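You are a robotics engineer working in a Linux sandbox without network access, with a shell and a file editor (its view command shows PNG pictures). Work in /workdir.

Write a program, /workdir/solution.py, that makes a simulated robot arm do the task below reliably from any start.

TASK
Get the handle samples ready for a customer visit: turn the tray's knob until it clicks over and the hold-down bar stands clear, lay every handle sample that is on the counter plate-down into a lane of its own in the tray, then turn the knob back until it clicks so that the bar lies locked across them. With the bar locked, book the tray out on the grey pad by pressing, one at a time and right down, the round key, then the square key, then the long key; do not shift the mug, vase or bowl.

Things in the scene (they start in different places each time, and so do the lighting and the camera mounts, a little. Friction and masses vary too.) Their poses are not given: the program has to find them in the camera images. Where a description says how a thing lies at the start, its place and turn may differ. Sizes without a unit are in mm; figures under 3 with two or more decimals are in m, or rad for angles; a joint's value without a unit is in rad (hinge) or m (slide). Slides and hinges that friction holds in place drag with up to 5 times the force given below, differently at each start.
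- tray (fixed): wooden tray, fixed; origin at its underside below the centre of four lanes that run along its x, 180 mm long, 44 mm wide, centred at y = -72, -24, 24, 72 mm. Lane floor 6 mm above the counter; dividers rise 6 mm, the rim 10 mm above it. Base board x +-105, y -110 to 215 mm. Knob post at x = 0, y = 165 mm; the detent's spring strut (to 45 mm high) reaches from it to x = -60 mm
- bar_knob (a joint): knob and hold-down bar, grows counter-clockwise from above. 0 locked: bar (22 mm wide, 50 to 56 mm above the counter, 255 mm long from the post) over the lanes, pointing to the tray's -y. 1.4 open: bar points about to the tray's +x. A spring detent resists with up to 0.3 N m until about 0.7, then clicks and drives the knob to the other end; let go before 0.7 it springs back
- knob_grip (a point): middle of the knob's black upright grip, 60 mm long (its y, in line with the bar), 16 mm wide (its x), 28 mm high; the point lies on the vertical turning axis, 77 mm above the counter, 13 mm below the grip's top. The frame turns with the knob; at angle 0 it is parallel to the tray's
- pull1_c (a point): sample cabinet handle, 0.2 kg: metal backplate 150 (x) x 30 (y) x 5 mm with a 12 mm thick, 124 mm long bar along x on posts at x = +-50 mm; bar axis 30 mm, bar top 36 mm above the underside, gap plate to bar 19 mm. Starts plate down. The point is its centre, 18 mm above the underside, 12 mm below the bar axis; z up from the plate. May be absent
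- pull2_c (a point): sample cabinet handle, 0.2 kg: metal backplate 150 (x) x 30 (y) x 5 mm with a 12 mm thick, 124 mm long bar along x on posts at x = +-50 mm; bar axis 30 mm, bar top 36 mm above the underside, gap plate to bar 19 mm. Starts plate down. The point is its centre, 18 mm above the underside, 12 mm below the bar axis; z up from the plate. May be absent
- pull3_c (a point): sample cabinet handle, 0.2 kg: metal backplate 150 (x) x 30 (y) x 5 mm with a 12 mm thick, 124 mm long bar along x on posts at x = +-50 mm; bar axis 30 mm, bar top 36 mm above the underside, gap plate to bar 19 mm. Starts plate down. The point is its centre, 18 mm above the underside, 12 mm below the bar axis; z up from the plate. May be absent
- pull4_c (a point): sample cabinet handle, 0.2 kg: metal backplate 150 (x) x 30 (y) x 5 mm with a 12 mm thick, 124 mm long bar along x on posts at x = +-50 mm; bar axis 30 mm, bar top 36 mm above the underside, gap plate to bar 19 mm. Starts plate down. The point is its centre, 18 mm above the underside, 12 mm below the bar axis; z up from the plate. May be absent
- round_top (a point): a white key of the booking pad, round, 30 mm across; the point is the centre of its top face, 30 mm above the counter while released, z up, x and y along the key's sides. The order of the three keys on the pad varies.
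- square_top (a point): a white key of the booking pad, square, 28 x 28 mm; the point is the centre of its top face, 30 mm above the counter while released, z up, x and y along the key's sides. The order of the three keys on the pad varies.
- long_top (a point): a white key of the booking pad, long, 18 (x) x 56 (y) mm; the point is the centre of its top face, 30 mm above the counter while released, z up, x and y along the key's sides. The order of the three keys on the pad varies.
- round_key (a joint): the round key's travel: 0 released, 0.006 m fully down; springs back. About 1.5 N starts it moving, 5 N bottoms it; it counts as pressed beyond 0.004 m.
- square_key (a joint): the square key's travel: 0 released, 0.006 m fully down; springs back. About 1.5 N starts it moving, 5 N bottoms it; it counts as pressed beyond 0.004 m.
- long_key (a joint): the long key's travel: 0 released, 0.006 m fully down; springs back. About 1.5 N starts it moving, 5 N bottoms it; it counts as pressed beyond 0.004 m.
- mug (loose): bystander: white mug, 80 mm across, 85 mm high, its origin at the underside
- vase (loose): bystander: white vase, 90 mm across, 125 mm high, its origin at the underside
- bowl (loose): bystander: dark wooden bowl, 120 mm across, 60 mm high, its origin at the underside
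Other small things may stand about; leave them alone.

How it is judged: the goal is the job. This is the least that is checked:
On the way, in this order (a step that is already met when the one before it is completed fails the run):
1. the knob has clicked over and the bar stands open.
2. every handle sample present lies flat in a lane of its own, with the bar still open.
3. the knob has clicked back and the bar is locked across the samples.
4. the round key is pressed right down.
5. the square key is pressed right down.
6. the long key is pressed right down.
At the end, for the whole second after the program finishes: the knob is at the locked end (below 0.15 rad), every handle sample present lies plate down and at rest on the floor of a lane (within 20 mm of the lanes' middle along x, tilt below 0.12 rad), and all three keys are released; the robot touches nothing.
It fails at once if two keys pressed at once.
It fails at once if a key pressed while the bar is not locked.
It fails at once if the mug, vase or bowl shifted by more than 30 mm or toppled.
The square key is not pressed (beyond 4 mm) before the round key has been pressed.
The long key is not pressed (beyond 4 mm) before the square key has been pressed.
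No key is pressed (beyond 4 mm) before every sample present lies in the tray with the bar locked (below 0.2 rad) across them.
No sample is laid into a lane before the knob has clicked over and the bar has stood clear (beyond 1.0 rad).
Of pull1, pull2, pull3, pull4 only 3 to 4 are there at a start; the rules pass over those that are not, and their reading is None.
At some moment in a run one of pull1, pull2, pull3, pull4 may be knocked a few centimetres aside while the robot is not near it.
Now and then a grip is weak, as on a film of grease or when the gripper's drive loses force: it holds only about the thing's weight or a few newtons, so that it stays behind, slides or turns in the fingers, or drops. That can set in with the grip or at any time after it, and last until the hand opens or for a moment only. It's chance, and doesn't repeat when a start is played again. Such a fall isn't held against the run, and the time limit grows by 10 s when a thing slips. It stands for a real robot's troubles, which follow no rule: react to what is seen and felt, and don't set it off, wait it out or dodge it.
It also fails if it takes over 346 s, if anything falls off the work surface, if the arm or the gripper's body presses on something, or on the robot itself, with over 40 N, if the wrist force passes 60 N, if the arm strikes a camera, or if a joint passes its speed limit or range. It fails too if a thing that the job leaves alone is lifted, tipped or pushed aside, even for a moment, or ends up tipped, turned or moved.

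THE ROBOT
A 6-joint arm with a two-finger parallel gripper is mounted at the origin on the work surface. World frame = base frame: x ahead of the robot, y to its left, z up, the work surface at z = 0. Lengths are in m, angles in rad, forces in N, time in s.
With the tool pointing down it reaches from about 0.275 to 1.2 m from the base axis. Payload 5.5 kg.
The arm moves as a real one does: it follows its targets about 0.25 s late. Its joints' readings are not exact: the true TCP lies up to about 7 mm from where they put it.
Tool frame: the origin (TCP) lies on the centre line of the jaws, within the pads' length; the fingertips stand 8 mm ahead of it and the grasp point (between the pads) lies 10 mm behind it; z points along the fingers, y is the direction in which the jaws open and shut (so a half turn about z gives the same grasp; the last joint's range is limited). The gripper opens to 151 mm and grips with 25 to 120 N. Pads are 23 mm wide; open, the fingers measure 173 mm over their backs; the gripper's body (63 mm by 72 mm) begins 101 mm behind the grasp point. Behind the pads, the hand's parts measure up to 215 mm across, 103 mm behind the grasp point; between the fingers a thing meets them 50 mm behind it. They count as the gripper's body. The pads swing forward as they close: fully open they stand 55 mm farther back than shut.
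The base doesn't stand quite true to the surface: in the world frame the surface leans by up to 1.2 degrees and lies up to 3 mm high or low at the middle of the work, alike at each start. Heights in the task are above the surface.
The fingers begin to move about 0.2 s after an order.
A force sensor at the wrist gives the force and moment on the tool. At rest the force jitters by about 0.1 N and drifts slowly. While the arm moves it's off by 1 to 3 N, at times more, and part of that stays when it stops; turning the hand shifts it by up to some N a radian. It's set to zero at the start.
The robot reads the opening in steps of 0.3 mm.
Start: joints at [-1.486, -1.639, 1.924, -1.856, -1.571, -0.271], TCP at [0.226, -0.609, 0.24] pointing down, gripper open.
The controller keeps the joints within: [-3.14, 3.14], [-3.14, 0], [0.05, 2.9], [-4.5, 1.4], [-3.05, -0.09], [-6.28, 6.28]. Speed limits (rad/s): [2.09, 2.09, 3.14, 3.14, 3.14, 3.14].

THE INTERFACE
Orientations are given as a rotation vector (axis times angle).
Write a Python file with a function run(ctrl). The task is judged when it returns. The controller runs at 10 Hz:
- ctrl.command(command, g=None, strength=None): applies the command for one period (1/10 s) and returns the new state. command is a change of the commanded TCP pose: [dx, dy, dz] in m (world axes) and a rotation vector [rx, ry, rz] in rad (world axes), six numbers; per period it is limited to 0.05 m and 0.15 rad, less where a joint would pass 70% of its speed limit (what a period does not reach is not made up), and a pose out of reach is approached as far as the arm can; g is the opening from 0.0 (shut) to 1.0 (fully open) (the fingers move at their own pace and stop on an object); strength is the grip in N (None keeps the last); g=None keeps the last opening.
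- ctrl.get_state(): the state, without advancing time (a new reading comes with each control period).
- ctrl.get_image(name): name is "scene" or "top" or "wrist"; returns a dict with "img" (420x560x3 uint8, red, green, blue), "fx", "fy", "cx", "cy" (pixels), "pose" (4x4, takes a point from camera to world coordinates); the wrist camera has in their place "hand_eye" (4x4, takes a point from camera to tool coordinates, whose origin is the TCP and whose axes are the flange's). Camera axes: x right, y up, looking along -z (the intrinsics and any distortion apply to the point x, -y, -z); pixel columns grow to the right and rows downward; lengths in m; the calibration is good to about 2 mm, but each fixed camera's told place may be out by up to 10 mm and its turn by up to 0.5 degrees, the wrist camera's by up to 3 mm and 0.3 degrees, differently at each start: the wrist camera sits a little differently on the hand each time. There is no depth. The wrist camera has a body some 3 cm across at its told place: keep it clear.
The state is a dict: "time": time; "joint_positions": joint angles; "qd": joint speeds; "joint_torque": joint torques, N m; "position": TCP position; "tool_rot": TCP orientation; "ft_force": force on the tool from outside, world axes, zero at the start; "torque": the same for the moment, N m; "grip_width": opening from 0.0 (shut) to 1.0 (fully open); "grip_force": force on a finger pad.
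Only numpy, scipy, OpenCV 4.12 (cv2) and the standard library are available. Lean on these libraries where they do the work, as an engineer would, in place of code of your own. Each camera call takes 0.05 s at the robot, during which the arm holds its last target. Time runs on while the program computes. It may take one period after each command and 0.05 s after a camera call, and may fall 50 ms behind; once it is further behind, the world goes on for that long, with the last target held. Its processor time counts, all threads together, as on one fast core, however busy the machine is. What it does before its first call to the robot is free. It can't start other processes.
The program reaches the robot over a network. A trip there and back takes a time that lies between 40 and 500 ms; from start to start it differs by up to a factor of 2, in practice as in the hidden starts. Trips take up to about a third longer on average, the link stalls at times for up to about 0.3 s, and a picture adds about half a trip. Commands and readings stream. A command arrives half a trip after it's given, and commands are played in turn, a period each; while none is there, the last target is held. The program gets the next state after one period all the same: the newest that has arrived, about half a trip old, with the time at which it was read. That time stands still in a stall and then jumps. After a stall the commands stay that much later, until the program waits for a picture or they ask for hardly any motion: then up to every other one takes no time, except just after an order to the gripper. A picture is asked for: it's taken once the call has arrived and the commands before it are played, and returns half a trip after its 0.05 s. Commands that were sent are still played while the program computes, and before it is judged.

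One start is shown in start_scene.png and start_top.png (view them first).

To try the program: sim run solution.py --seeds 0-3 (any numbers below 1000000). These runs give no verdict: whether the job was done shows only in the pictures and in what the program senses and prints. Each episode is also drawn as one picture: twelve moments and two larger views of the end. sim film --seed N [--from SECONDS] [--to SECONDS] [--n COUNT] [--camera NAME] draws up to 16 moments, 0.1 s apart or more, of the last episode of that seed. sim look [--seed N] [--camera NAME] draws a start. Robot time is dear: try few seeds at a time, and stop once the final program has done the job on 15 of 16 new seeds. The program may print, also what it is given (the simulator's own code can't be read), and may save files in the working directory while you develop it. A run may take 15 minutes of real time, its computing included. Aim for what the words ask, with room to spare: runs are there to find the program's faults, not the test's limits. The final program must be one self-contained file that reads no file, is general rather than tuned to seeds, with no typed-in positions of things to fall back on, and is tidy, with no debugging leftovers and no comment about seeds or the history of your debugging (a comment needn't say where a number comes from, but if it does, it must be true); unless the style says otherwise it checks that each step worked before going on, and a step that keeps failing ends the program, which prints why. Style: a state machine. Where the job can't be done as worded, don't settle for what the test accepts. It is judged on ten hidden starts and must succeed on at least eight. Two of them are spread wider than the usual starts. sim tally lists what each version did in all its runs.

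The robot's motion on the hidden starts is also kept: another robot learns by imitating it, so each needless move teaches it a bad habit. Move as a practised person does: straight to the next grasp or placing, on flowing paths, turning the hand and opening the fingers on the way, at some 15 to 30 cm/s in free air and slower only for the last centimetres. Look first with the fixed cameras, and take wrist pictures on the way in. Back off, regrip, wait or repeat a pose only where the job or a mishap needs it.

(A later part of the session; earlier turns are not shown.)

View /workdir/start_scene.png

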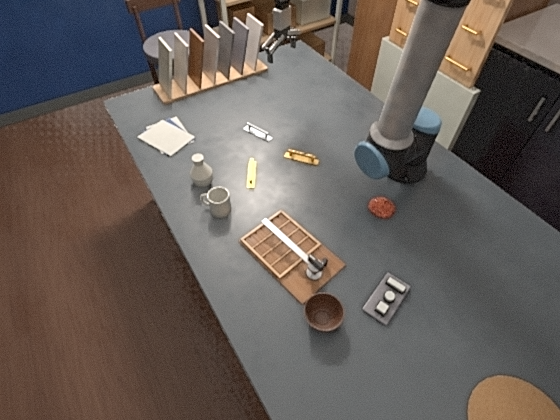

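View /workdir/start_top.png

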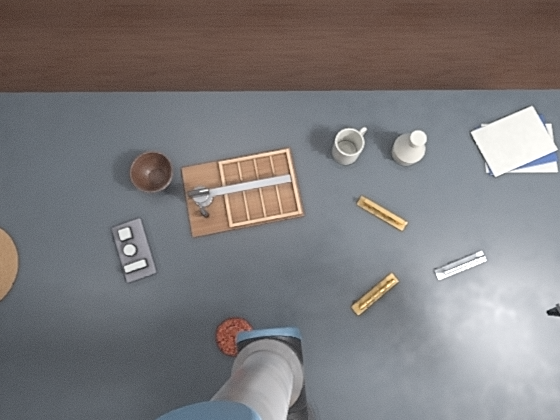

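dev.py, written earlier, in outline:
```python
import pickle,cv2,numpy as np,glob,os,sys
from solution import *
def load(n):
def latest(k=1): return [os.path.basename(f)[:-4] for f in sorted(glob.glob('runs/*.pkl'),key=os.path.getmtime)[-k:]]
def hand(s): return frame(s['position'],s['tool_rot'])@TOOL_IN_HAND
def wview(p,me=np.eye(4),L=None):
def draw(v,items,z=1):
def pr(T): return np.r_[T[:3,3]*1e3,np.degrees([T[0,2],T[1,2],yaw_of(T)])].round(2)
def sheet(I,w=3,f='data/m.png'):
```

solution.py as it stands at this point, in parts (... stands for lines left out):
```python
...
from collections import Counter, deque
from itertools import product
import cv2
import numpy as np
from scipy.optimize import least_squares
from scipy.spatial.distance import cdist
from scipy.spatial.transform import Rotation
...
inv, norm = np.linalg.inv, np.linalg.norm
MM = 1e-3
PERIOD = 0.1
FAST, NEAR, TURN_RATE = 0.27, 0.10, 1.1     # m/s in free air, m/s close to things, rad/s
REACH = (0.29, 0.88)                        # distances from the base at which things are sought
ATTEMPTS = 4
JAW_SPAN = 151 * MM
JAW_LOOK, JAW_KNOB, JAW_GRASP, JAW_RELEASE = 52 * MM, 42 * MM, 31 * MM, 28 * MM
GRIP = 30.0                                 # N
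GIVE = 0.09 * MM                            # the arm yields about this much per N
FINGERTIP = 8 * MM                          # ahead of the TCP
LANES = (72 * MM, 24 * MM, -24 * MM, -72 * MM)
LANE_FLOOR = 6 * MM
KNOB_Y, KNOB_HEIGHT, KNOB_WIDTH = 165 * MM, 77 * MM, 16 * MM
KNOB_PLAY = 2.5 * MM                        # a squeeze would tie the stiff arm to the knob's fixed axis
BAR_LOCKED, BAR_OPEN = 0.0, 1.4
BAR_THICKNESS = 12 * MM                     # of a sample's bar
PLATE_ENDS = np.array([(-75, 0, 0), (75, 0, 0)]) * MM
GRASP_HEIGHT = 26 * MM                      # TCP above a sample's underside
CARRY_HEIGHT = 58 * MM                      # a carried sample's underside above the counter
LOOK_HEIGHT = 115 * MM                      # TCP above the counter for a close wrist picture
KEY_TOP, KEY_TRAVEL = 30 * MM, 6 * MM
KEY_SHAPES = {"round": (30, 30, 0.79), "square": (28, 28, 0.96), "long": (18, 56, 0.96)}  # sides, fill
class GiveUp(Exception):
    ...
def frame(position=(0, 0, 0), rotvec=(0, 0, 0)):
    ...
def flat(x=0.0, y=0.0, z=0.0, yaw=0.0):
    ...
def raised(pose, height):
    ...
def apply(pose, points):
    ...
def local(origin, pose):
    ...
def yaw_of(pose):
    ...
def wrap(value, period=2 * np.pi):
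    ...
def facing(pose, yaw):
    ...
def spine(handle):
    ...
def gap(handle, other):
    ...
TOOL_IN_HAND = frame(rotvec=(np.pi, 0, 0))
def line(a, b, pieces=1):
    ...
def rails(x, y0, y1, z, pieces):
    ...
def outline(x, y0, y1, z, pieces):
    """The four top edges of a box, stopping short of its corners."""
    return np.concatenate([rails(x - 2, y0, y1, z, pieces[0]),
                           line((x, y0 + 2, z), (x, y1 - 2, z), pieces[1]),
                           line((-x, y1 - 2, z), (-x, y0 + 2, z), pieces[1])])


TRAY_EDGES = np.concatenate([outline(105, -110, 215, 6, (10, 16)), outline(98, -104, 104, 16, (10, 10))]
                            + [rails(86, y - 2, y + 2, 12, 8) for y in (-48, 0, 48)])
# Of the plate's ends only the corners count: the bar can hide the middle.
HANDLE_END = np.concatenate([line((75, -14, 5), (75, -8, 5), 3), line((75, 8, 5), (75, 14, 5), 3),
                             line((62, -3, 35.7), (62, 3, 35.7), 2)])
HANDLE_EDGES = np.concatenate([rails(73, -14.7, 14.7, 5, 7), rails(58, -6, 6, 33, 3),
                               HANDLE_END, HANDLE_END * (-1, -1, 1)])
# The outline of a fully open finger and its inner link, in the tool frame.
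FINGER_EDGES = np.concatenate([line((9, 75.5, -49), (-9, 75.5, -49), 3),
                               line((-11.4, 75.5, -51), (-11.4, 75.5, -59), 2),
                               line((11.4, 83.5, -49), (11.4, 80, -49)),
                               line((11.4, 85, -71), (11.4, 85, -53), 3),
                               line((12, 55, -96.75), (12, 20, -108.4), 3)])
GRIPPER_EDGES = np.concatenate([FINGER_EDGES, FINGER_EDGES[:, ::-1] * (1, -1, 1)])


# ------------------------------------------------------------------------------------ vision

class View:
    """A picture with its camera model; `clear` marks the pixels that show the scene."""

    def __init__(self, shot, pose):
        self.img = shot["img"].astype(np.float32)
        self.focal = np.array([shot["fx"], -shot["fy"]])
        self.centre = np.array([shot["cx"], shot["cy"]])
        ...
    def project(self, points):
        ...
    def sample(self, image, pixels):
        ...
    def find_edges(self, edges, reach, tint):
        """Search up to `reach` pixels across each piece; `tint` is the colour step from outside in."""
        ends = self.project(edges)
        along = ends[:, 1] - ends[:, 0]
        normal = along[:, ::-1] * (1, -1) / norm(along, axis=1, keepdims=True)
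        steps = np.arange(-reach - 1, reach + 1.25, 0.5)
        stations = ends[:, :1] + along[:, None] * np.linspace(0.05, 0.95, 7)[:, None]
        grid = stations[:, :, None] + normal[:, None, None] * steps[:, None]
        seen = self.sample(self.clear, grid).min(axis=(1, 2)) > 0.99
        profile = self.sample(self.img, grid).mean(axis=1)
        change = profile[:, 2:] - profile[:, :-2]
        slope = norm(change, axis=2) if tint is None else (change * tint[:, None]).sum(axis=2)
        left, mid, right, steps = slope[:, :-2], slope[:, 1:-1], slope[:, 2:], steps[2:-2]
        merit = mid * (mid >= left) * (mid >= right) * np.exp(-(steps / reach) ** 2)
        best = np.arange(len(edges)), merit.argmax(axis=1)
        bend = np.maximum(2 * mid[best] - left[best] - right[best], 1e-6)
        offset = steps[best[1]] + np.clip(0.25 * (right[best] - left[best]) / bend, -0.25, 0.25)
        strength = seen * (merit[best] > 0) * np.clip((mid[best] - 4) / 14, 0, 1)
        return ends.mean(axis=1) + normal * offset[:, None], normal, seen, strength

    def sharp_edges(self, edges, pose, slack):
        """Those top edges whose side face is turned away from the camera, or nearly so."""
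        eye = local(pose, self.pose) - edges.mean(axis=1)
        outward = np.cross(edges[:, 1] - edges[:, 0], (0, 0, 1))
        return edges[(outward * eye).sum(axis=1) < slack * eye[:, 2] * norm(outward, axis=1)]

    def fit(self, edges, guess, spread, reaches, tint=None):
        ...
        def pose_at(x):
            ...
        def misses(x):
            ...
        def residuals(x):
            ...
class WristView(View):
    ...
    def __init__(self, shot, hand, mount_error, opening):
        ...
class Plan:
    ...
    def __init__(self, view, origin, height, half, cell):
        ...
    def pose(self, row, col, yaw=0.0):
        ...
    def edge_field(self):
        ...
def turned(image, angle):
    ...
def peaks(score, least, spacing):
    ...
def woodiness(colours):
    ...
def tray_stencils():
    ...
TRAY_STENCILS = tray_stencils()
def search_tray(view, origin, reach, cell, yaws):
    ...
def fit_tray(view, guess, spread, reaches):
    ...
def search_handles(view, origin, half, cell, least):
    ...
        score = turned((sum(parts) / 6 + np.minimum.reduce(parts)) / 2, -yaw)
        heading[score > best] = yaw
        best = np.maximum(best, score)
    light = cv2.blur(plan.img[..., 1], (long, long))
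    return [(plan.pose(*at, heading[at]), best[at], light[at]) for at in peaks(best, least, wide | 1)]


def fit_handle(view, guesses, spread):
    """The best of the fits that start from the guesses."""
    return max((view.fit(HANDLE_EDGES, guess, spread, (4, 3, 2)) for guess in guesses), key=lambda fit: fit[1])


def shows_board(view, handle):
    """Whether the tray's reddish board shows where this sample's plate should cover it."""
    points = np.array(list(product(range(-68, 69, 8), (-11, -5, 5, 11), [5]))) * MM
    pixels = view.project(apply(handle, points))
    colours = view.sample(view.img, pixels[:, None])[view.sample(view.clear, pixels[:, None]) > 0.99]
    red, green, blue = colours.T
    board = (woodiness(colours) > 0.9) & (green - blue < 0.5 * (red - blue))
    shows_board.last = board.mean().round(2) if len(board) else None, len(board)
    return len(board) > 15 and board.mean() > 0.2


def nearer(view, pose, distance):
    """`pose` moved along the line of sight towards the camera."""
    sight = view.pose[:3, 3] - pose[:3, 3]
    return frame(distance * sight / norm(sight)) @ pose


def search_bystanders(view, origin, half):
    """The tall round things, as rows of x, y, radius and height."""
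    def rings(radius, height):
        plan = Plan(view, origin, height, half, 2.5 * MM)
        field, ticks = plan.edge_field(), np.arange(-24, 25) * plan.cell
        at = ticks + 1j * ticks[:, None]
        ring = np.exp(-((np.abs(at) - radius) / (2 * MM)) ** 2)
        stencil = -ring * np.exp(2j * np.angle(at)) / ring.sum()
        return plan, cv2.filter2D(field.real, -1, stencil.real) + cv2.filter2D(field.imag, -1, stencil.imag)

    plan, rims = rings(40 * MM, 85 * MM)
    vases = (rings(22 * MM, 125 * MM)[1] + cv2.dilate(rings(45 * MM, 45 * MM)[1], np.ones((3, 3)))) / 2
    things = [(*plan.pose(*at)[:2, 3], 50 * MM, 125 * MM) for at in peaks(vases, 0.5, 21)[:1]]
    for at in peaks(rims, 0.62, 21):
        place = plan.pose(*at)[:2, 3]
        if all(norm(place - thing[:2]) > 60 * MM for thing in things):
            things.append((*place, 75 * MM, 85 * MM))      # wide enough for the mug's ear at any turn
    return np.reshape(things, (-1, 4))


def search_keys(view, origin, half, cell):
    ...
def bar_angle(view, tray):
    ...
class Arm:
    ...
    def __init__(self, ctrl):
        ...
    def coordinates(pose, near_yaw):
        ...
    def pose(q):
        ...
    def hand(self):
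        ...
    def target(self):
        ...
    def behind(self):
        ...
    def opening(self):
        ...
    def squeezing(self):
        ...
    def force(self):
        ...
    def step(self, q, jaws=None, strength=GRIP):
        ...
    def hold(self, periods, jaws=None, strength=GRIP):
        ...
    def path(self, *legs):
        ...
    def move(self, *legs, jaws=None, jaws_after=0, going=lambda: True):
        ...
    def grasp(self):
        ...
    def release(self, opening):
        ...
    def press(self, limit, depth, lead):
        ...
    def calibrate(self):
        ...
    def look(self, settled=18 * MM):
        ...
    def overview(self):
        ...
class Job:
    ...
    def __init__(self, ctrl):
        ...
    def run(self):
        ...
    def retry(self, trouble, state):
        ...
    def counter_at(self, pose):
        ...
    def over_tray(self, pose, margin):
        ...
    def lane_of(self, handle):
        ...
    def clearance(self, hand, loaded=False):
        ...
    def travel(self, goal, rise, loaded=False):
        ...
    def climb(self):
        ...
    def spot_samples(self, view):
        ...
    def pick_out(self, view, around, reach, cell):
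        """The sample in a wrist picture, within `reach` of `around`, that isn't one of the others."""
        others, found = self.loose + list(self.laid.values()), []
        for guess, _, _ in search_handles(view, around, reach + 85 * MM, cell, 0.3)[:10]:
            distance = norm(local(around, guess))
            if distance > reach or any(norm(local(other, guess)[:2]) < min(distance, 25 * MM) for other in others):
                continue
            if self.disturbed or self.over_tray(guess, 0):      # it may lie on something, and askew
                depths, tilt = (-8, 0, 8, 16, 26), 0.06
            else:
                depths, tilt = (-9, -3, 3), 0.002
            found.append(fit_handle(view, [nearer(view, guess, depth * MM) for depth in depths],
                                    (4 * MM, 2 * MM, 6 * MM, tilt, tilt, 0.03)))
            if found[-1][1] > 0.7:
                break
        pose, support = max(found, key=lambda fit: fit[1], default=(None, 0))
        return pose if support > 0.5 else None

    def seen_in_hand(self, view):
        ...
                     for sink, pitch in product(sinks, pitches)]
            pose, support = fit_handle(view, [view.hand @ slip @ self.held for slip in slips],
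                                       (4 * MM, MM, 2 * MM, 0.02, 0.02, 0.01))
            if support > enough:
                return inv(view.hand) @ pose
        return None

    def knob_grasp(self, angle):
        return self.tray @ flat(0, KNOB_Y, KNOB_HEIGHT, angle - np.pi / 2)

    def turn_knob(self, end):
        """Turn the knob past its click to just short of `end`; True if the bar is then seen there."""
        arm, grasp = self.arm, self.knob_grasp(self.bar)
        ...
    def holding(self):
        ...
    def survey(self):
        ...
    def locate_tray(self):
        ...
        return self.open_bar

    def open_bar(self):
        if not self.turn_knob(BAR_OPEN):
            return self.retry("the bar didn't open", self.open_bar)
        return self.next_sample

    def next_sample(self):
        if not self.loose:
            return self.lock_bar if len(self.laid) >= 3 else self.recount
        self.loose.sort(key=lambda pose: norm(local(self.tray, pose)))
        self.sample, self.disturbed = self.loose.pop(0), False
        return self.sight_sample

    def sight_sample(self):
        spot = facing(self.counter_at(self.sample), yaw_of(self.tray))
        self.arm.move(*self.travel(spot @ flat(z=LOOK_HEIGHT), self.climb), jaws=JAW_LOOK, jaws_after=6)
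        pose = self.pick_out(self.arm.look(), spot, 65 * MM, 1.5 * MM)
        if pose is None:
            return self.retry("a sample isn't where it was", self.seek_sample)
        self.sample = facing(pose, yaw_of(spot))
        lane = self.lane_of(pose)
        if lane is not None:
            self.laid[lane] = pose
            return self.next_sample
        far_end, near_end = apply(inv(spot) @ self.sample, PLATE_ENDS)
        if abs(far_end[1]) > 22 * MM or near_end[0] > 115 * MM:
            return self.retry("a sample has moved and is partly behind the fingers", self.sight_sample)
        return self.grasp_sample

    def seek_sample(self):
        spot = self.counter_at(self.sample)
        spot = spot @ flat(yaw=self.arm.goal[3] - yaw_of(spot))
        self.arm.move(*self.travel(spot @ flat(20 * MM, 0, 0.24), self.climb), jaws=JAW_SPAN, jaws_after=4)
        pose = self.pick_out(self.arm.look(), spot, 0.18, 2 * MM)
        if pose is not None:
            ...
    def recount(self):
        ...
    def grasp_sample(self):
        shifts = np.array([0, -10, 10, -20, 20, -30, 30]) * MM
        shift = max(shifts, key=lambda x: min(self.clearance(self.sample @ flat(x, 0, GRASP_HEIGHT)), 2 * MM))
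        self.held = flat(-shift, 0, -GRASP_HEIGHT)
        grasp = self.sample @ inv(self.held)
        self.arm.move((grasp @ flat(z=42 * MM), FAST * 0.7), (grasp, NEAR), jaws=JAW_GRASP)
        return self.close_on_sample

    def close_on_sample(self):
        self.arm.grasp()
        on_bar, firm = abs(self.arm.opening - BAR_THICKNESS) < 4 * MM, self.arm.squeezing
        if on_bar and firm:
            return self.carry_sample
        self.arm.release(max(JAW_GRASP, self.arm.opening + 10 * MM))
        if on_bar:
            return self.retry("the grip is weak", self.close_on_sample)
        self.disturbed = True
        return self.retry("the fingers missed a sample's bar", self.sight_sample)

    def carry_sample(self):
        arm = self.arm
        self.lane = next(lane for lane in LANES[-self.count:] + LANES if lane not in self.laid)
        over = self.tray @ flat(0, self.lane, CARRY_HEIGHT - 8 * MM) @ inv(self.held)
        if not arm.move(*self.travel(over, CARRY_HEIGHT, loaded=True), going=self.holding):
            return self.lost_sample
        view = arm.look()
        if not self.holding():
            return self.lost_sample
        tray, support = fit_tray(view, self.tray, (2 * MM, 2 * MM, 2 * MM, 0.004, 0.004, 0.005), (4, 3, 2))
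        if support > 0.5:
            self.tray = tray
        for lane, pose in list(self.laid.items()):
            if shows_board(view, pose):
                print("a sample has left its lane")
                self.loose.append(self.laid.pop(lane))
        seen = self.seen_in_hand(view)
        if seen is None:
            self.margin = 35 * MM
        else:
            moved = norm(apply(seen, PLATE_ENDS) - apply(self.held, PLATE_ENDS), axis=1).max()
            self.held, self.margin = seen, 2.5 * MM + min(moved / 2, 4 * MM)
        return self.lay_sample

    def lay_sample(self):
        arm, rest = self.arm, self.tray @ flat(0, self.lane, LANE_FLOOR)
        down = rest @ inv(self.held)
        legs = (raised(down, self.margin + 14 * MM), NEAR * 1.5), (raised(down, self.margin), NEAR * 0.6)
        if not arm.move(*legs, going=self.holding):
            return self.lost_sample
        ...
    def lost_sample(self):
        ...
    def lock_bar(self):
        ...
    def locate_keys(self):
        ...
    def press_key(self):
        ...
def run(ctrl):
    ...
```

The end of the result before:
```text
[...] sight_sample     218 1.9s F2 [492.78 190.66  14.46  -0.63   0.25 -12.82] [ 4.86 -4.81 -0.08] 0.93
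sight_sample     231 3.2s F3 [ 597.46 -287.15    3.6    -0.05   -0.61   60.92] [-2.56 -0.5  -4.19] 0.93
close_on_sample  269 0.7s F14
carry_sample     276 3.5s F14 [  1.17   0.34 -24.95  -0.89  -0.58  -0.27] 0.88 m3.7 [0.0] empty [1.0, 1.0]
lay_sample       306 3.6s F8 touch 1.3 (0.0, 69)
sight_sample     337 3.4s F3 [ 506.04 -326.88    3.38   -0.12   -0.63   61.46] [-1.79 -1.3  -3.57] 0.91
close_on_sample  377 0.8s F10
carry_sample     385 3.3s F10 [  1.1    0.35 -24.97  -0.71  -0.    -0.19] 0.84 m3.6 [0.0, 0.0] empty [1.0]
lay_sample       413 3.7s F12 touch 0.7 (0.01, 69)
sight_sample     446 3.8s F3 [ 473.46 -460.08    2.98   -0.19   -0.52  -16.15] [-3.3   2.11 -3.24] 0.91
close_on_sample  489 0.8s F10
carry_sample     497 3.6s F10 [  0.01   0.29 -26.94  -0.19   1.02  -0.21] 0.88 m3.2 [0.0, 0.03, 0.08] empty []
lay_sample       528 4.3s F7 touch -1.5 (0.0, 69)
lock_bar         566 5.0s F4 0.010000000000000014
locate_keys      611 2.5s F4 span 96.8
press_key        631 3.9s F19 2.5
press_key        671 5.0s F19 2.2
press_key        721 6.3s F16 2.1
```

```bash
cd /workdir; cat > ov.py <<'E'
from dev import *
# usage: run:index ...   overlay of the estimate that followed each picture
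I=[]
for a in sys.argv[1:]:
    n,i=a.split(':'); L,P,E=load(n); me=E[-1][4]
    k=[k for k,e in enumerate(E) if e[1]==int(i) and e[0] not in('next_sample',)][-1]; e,nx=E[k],E[k+1]
    p=[p for p in P if e[1]<p['i']<=nx[1]][-1]; v=wview(p,me,L)
    T=nx[3]['sample'] if e[0] in('sight_sample','seek_sample') else v.hand@nx[3]['held'] if e[0]=='carry_sample' else e[3]['tray']@flat(0,e[3]['lane'],.006)
    im=draw(v,[(HANDLE_EDGES,T)],2)[40:760,260:800].copy(); cv2.putText(im,a+' '+e[0],(5,15),0,.5,(0,255,255)); I.append(im)
sheet(I,4)
E
python3 ov.py 6ddb1f59:125 6ddb1f59:265 6ddb1f59:297 6ddb1f59:480 6ddb24ec:78 6ddb24ec:125 6ddb1483:163 6ddb1483:313 6ddb1483:374 6ddb1483:431 6ddb14c9:312 6ddb14c9:384
```

View /workdir/data/m.png

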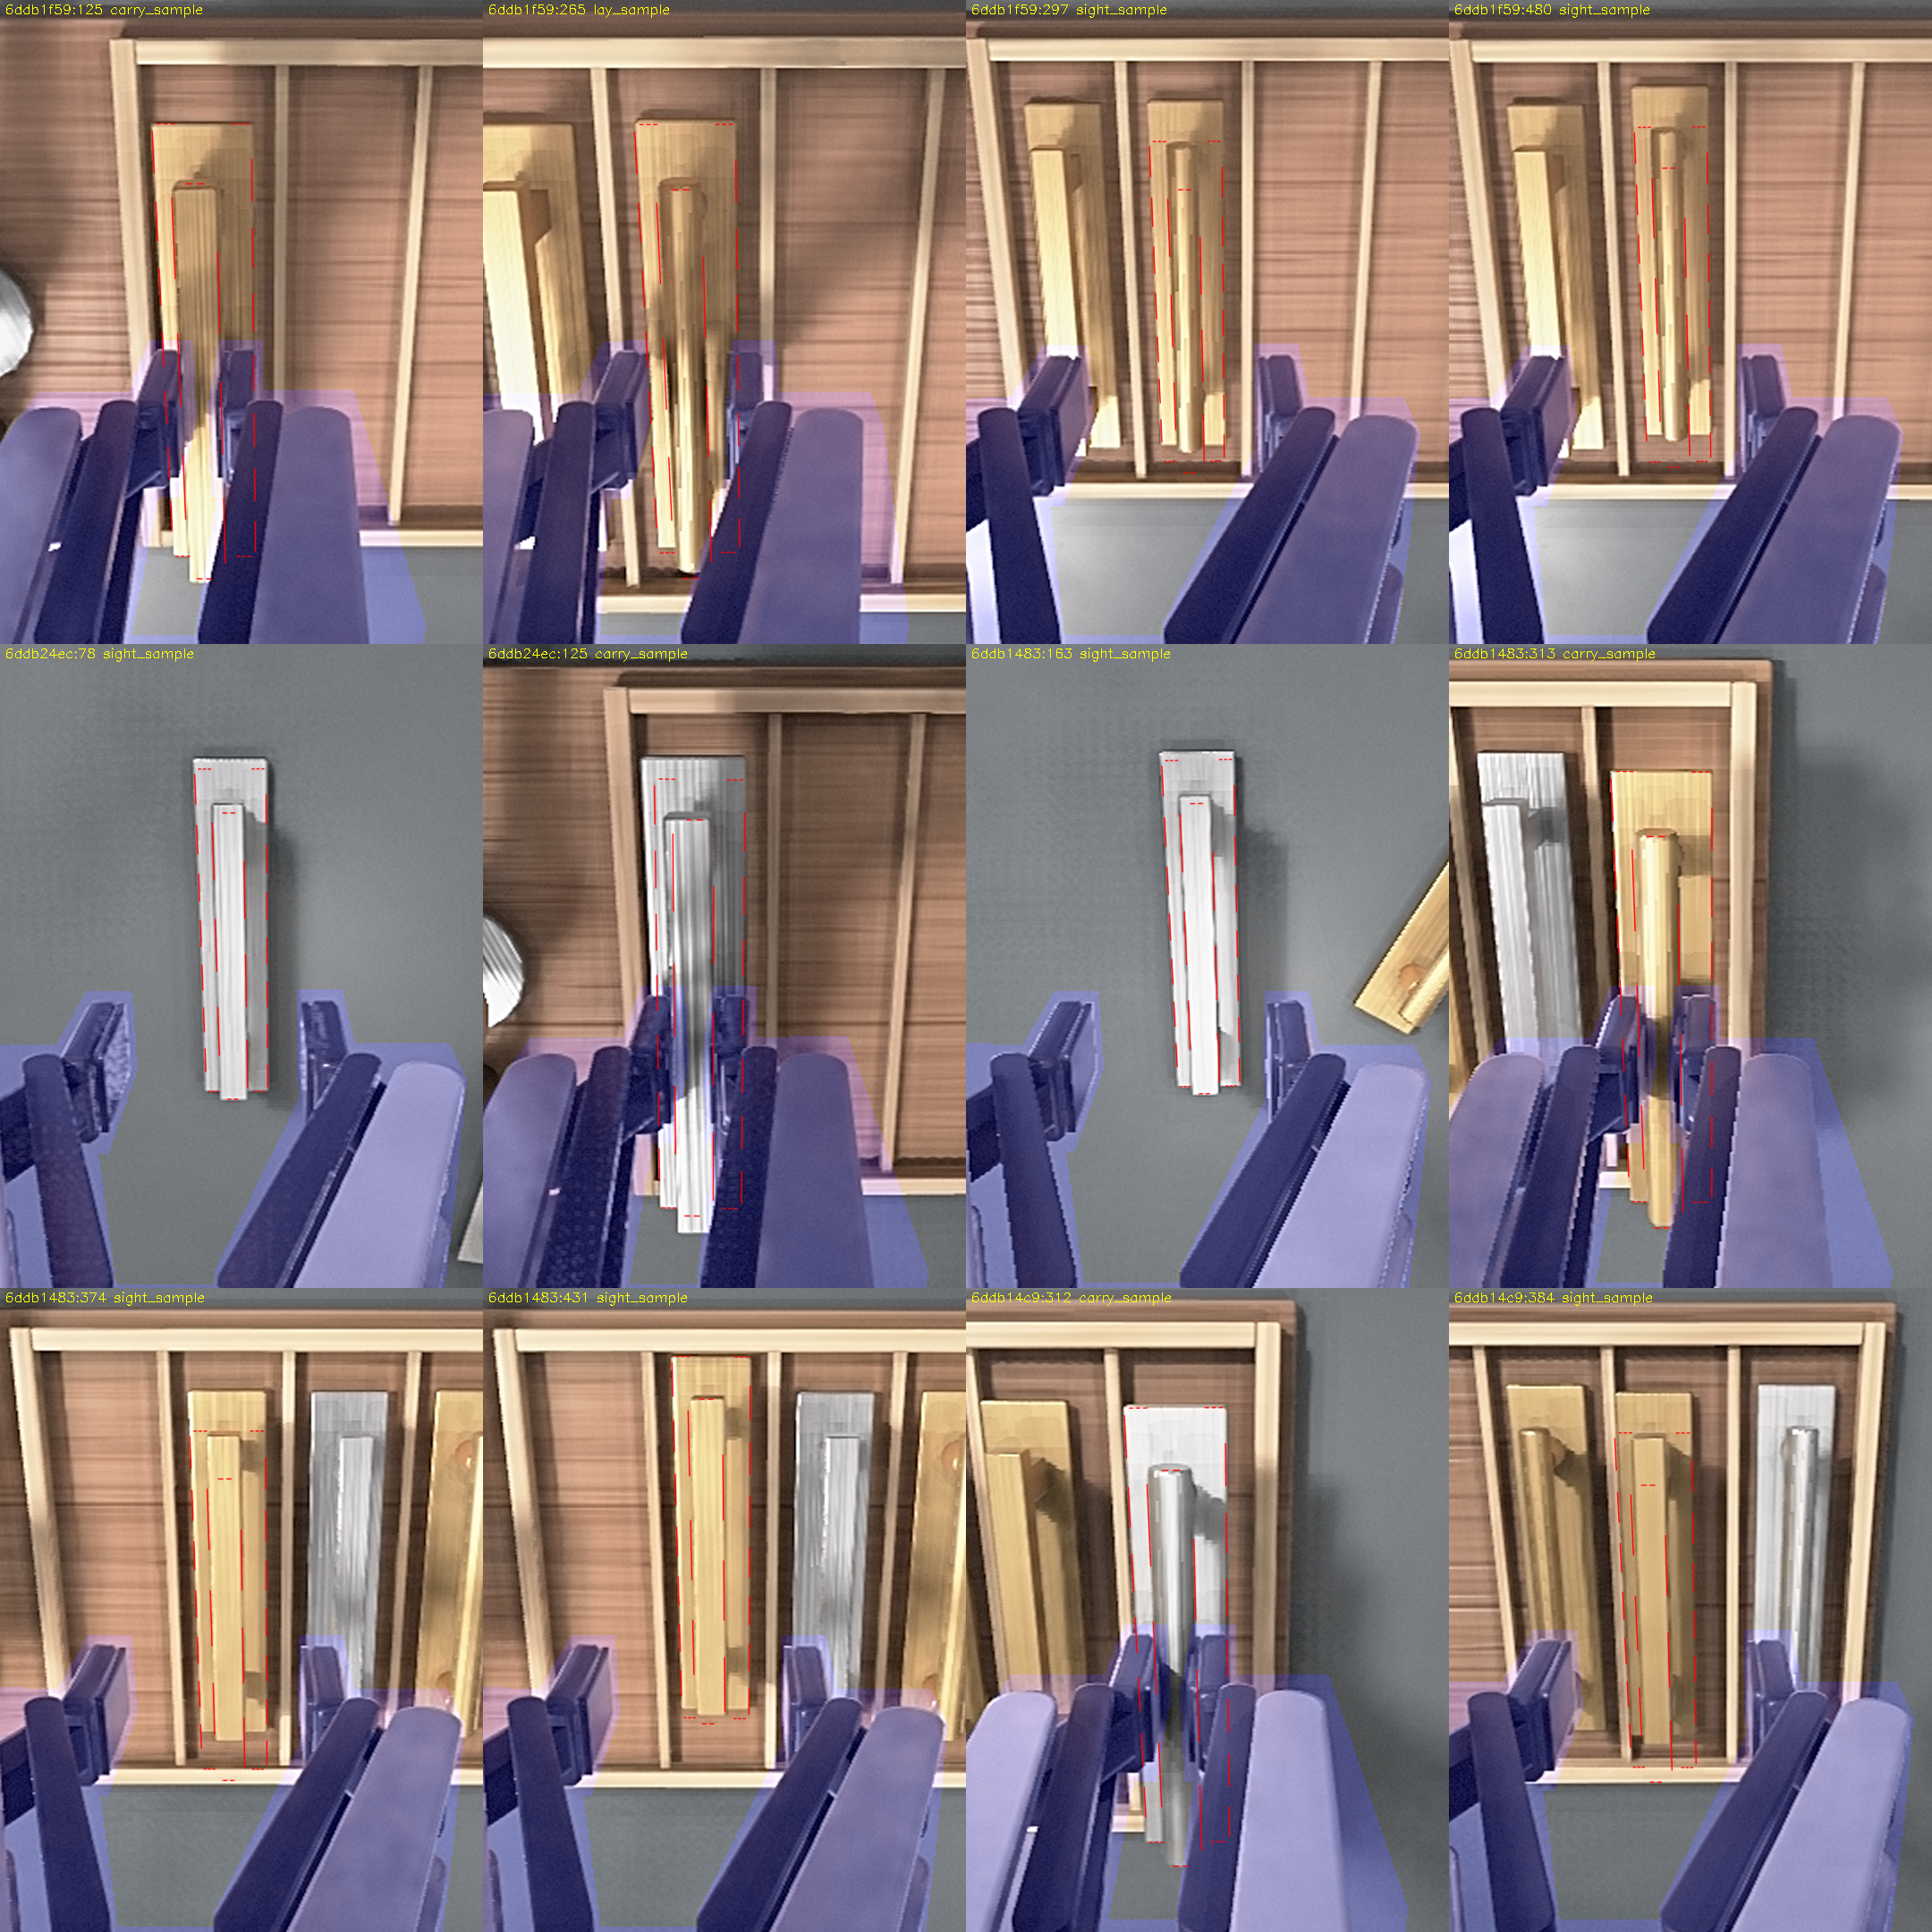

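```bash
cd /workdir; python3 - <<'E'
s=open('solution.py').read()
def rep(a,b,n=1):
    global s
    assert s.count(a)>=1,a
    s=s.replace(a,b)
a=s.index("# Of the plate's ends"); b=s.index("# The outline of a fully")
s=s[:a]+'''# Of the plate's ends only the corners count, as the bar can hide the middle. The ends alone tell
# how far away a sample is, so they count twice.
HANDLE_END = np.concatenate([line((75, -14, 5), (75, -8, 5)), line((75, 8, 5), (75, 14, 5)),
                             line((62, -3, 35.7), (62, 3, 35.7))])
HANDLE_EDGES = np.concatenate([rails(73, -14.7, 14.7, 5, 5), rails(58, -6, 6, 33, 2)]
                              + [HANDLE_END, HANDLE_END * (-1, -1, 1)] * 2)
'''+s[b:]
rep("np.clip((mid[best] - 4) / 14, 0, 1)","saturate(mid[best], 20)")
rep("class View:",'''def saturate(contrast, half):
    return contrast ** 2 / (contrast ** 2 + half ** 2)


class View:''')
rep('''    def sharp_edges(''','''    def contrast(self, edges, poses):
        """For each of many similar poses, how clearly the picture shows the edges there, 0 to 1."""
        stations = edges[:, :1] + (edges[:, 1:] - edges[:, :1]) * np.array([[0.15], [0.5], [0.85]])
        points = stations.reshape(-1, 3) @ poses[:, :3, :3].transpose(0, 2, 1) + poses[:, None, :3, 3]
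        pixels = self.project(points).astype(np.float32).reshape(len(poses), -1, 3, 2)
        along = pixels[:, :, 2:] - pixels[:, :, :1]
        normal = along[..., ::-1] * np.float32([1.2, -1.2]) / norm(along, axis=-1, keepdims=True)
        step = (self.sample(self.img, pixels + normal) - self.sample(self.img, pixels - normal)).mean(axis=2)
        seen = self.sample(self.clear, pixels).min(axis=2) > 0.99
        return np.where(seen, saturate(norm(step, axis=2), 40), 0.3).mean(axis=1)

    def sharp_edges(''')
a=s.index("def fit_handle"); b=s.index("def shows_board")
s=s[:a]+'''def fit_handle(view, guesses, spread):
    """Fit a sample from the most promising of many guesses; the best pose and its contrast."""
    promising = guesses[np.argsort(-view.contrast(HANDLE_EDGES, guesses))[:3]]
    poses = np.array([view.fit(HANDLE_EDGES, guess, spread, (3, 2))[0] for guess in promising])
    contrast = view.contrast(HANDLE_EDGES, poses)
    return poses[contrast.argmax()], contrast.max()


def variations(*motions):
    """All products of one pose out of each list."""
    poses = np.eye(4)[None]
    for motion in motions:
        poses = (poses[:, None] @ np.array(motion)).reshape(-1, 4, 4)
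    return poses


def shifts(direction, first, last, step):
    """Displacements along `direction`, from `first` to `last` mm."""
    return [frame(np.divide(direction, norm(direction)) * size * MM) for size in np.arange(first, last + 0.1, step)]


'''+s[b:]
a=s.index("def nearer"); b=s.index("def search_bystanders"); s=s[:a]+s[b:]
rep("board.mean() > 0.2","board.mean() > 0.55")
a=s.index("            if self.disturbed or self.over_tray(guess, 0):"); b=s.index("    def knob_grasp")
s=s[:a]+'''            askew = self.disturbed or self.over_tray(guess, 0)      # it may be lying on something
            heights = shifts(view.pose[:3, 3] - guess[:3, 3], -14, 30 if askew else 8, 2)
            slide, tilt = (20, 0.04) if askew else (6, 0.002)
            found.append(fit_handle(view, variations(heights, [guess], shifts((1, 0, 0), -slide, slide, 1)),
                                    (3 * MM, 2 * MM, 5 * MM, tilt, tilt, 0.03)))
            if found[-1][1] > 0.65:
                break
        pose, contrast = max(found, key=lambda fit: fit[1], default=(None, 0))
        self.last = contrast
        return pose if contrast > 0.45 else None

    def seen_in_hand(self, view):
        """The held sample's pose in the hand, or None; it may have slid or turned in the pads."""
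        fits = []
        for sink, pitch, step, slide in ((4, 0.06, 0.02, 3), (14, 0.54, 0.03, 12)):
            turns = [frame(rotvec=(0, angle, 0)) for angle in np.arange(-pitch, pitch + 0.001, step)]
            guesses = variations([view.hand], shifts((0, 0, -1), -4, sink, 2), turns,
                                 shifts((1, 0, 0), -slide, slide, 1), [self.held])
            fits.append(fit_handle(view, guesses, (3 * MM, MM, 2 * MM, 0.02, 0.02, 0.01)))
            if fits[0][1] > 0.55:
                break
        pose, contrast = fits[0] if fits[0][1] > fits[-1][1] - 0.05 else fits[-1]
        self.last = contrast
        return inv(view.hand) @ pose if contrast > 0.42 else None

'''+s[b:]
rep("        shifts = np.array([0, -10, 10, -20, 20, -30, 30]) * MM\n        shift = max(shifts,","        offsets = np.array([0, -10, 10, -20, 20, -30, 30]) * MM\n        shift = max(offsets,")
open('solution.py','w').write(s)
E
cat > replay.py <<'E'
from dev import *
import time
I=[]
for n in (sys.argv[1:] if len(sys.argv[1])>2 else latest(int(sys.argv[1]))):
  L,P,E=load(n); me=E[-1][4]; print('=====',n)
  j=Job.__new__(Job)
  for k,e in enumerate(E[:-1]):
    vars(j).update(e[3]); nx=E[k+1]; ps=[p for p in P if e[1]<p['i']<=nx[1] and p['tag']==e[0]]
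    if not ps: continue
    v=wview(ps[-1],me,L); t=time.process_time()
    if e[0]=='sight_sample':
        h=j.pick_out(v,facing(j.counter_at(j.sample),yaw_of(j.tray)),.065,.0015)
        print('sight',e[1],'%.2fs'%(time.process_time()-t),h is not None and pr(h),round(j.last,2),h is not None and j.lane_of(h),'was z %.1f'%(nx[3]['sample'][2,3]*1e3)); T=h; z=h[2,3] if h is not None else 0; z0=nx[3]['sample'][2,3]
    elif e[0]=='carry_sample':
        h=j.seen_in_hand(v); T=v.hand@h if h is not None else None
        msg=''
        if nx[0]=='lay_sample' and k+2<len(E):
            f0=L[nx[1]][2]['ft_force'][2]; c=[l[2] for l in L[nx[1]+8:E[k+2][1]] if l[2]['ft_force'][2]-f0>1.8]
            tr,s=fit_tray(v,j.tray,(2 * MM, 2 * MM, 2 * MM, 0.004, 0.004, 0.005), (4, 3, 2))
            if c and h is not None: msg='lane %d touch(hand) %.1f touch(pick) %.1f'%(nx[3]['lane']*1e3,apply(inv(tr)@hand(c[0])@h,PLATE_ENDS)[:,2].min()*1e3-6,apply(inv(tr)@hand(c[0])@j.held@flat(z=z-z0),PLATE_ENDS)[:,2].min()*1e3-6)
        print('   hand',e[1],'%.2fs'%(time.process_time()-t),h is not None and pr(h),round(j.last,2),msg)
    else: continue
    if T is not None: im=draw(v,[(HANDLE_EDGES,T)],2)[60:700,390:650].copy(); cv2.putText(im,f'{n[-4:]} {e[1]}',(5,15),0,.5,(0,255,255)); I.append(im)
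sheet(I[:24],8); len(I)>24 and sheet(I[24:48],8,'data/m2.png')
E
OMP_NUM_THREADS=1 python3 replay.py 4
```

```text
===== 6ddb1f59
sight 79 0.08s [ 579.82 -170.89    4.09   -0.34   -0.32   67.46] 0.85 None was z 4.1
   hand 125 0.18s [  0.64   0.12 -25.11  -0.44   0.11  -0.19] 0.52 lane 72 touch(hand) -0.9 touch(pick) -1.2
sight 189 0.08s [ 446.05 -264.54    2.85   -0.1    -0.49   46.32] 0.84 None was z 2.9
   hand 236 0.13s [ -0.17   0.3  -30.39   0.29  -0.25   0.32] 0.5 lane 24 touch(hand) -2.7 touch(pick) 2.0
sight 297 0.08s [634.7  168.13  12.19   0.82  -1.04  10.18] 0.76 0.024 was z 2.0
   hand 326 0.13s False 0.33 
sight 393 0.09s [649.47 170.53  13.21   0.6   -1.07   9.84] 0.81 0.024 was z 6.6
   hand 421 0.14s [  4.5    0.29 -23.46   4.44  -0.13  -0.07] 0.51 
sight 480 0.10s [640.25 168.38  10.08   1.79  -0.95  10.39] 0.84 None was z 5.3
   hand 508 0.14s [ 17.88   0.19 -30.56 -12.09   0.28  -0.15] 0.45 lane 24 touch(hand) -12.0 touch(pick) 7.0
===== 6ddb14c9
sight 71 0.07s [ 660.4  -268.54    3.86   -0.41   -0.07  -46.68] 0.92 None was z 3.9
   hand 115 0.13s [ -0.32   0.36 -26.76  -0.11   0.24   0.12] 0.55 lane 24 touch(hand) -1.0 touch(pick) -0.4
sight 174 0.07s [ 410.92 -354.71    3.45   -0.19   -0.31   59.71] 0.81 None was z 3.4
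   hand 215 0.02s [  0.18   0.73 -26.21  -0.63   0.4   -0.33] 0.55 lane -24 touch(hand) -0.4 touch(pick) -0.3
sight 270 0.08s [ 560.73 -431.57    2.03   -0.17   -0.33   17.67] 0.93 None was z 2.3
   hand 312 0.13s [  1.58  -0.21 -23.35  -1.17   0.04   0.24] 0.55 lane -72 touch(hand) -1.1 touch(pick) -2.5
sight 384 0.09s [465.94 -73.6   11.4   -0.43   0.     1.53] 0.72 -0.024 was z 19.1
   hand 415 0.14s [ 15.48  -0.66 -37.73  -6.93  -0.51   0.21] 0.47 lane -24 touch(hand) -7.8 touch(pick) 0.4
sight 440 0.09s [482.29 -79.25  10.7   -0.82  -1.91   1.61] 0.73 -0.024 was z 15.7
===== 6ddb1483
sight 73 0.09s [ 549.25 -251.05    3.75   -0.12   -0.1     4.13] 0.89 None was z 3.6
   hand 114 0.03s [  0.35   0.68 -26.06  -0.49   0.43  -0.27] 0.56 lane 24 touch(hand) -0.6 touch(pick) -0.6
sight 163 0.08s [ 402.05 -365.31    2.08   -0.39   -0.17   27.83] 0.88 None was z -4.7
   hand 205 0.18s [  3.92   0.79 -22.13  -1.14  -0.04  -0.13] 0.51 lane -24 touch(hand) -5.0 touch(pick) -1.6
sight 271 0.08s [ 475.07 -457.18    0.51   -0.32   -0.13  177.41] 0.93 None was z 1.0
   hand 313 0.02s [  0.23   0.7  -25.87  -0.14   0.46  -0.23] 0.58 lane -72 touch(hand) -2.4 touch(pick) -3.2
sight 374 0.08s [604.87 -53.24  11.27  -0.81  -0.24  -9.4 ] 0.88 0.024 was z 19.1
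   hand 407 0.13s [ 17.16   0.82 -37.61  -9.99   0.21  -0.3 ] 0.52 lane 24 touch(hand) -17.8 touch(pick) -1.4
sight 431 0.09s [617.87 -54.74  11.32  -0.68  -0.4   -9.94] 0.88 0.024 was z 19.3
   hand 459 0.02s [  0.59   0.64 -29.37  -0.35   0.25   0.05] 0.58 lane 24 touch(hand) 4.4 touch(pick) -0.6
sight 484 0.09s [603.98 -52.46  11.3   -0.92  -0.25  -9.79] 0.87 0.024 was z 21.0
   hand 514 0.15s [ 14.58   0.38 -38.65  -4.91  -0.11  -0.31] 0.53 lane 24 touch(hand) 0.3 touch(pick) 2.9
sight 546 0.10s [617.51 -55.15  10.39  -0.43  -0.04  -9.32] 0.88 0.024 was z 18.5
   hand 574 0.03s [  0.35   0.51 -29.76  -0.17   0.38  -0.36] 0.57 lane 24 touch(hand) 3.4 touch(pick) -1.2
===== 6ddb24ec
sight 78 0.08s [ 497.34 -146.16    5.18   -0.5    -0.24   71.79] 0.88 None was z -3.5
   hand 125 0.16s [  3.93   0.54 -29.82  -0.52  -0.26   0.71] 0.46 
sight 218 0.10s [492.85 190.65  14.69  -0.71   0.32 -12.82] 0.91 0.07200000000000001 was z 14.5
sight 231 0.08s [ 597.43 -287.17    3.48   -0.06   -0.59   60.92] 0.94 None was z 3.6
   hand 276 0.02s [  1.18   0.11 -24.88  -0.84   0.06  -0.09] 0.58 lane 24 touch(hand) 1.3 touch(pick) -1.1
sight 337 0.08s [ 506.03 -326.89    3.29   -0.13   -0.6    61.48] 0.9 None was z 3.4
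   hand 385 0.14s [  1.17   0.17 -24.73  -0.88   0.07  -0.08] 0.55 lane -24 touch(hand) 0.6 touch(pick) -1.3
sight 446 0.07s [ 473.45 -460.08    2.97   -0.19   -0.54  -16.13] 0.9 None was z 3.0
   hand 497 0.13s [ -0.52   0.3  -28.47   0.17  -0.2    0.14] 0.54 lane -72 touch(hand) -3.5 touch(pick) -0.8
```

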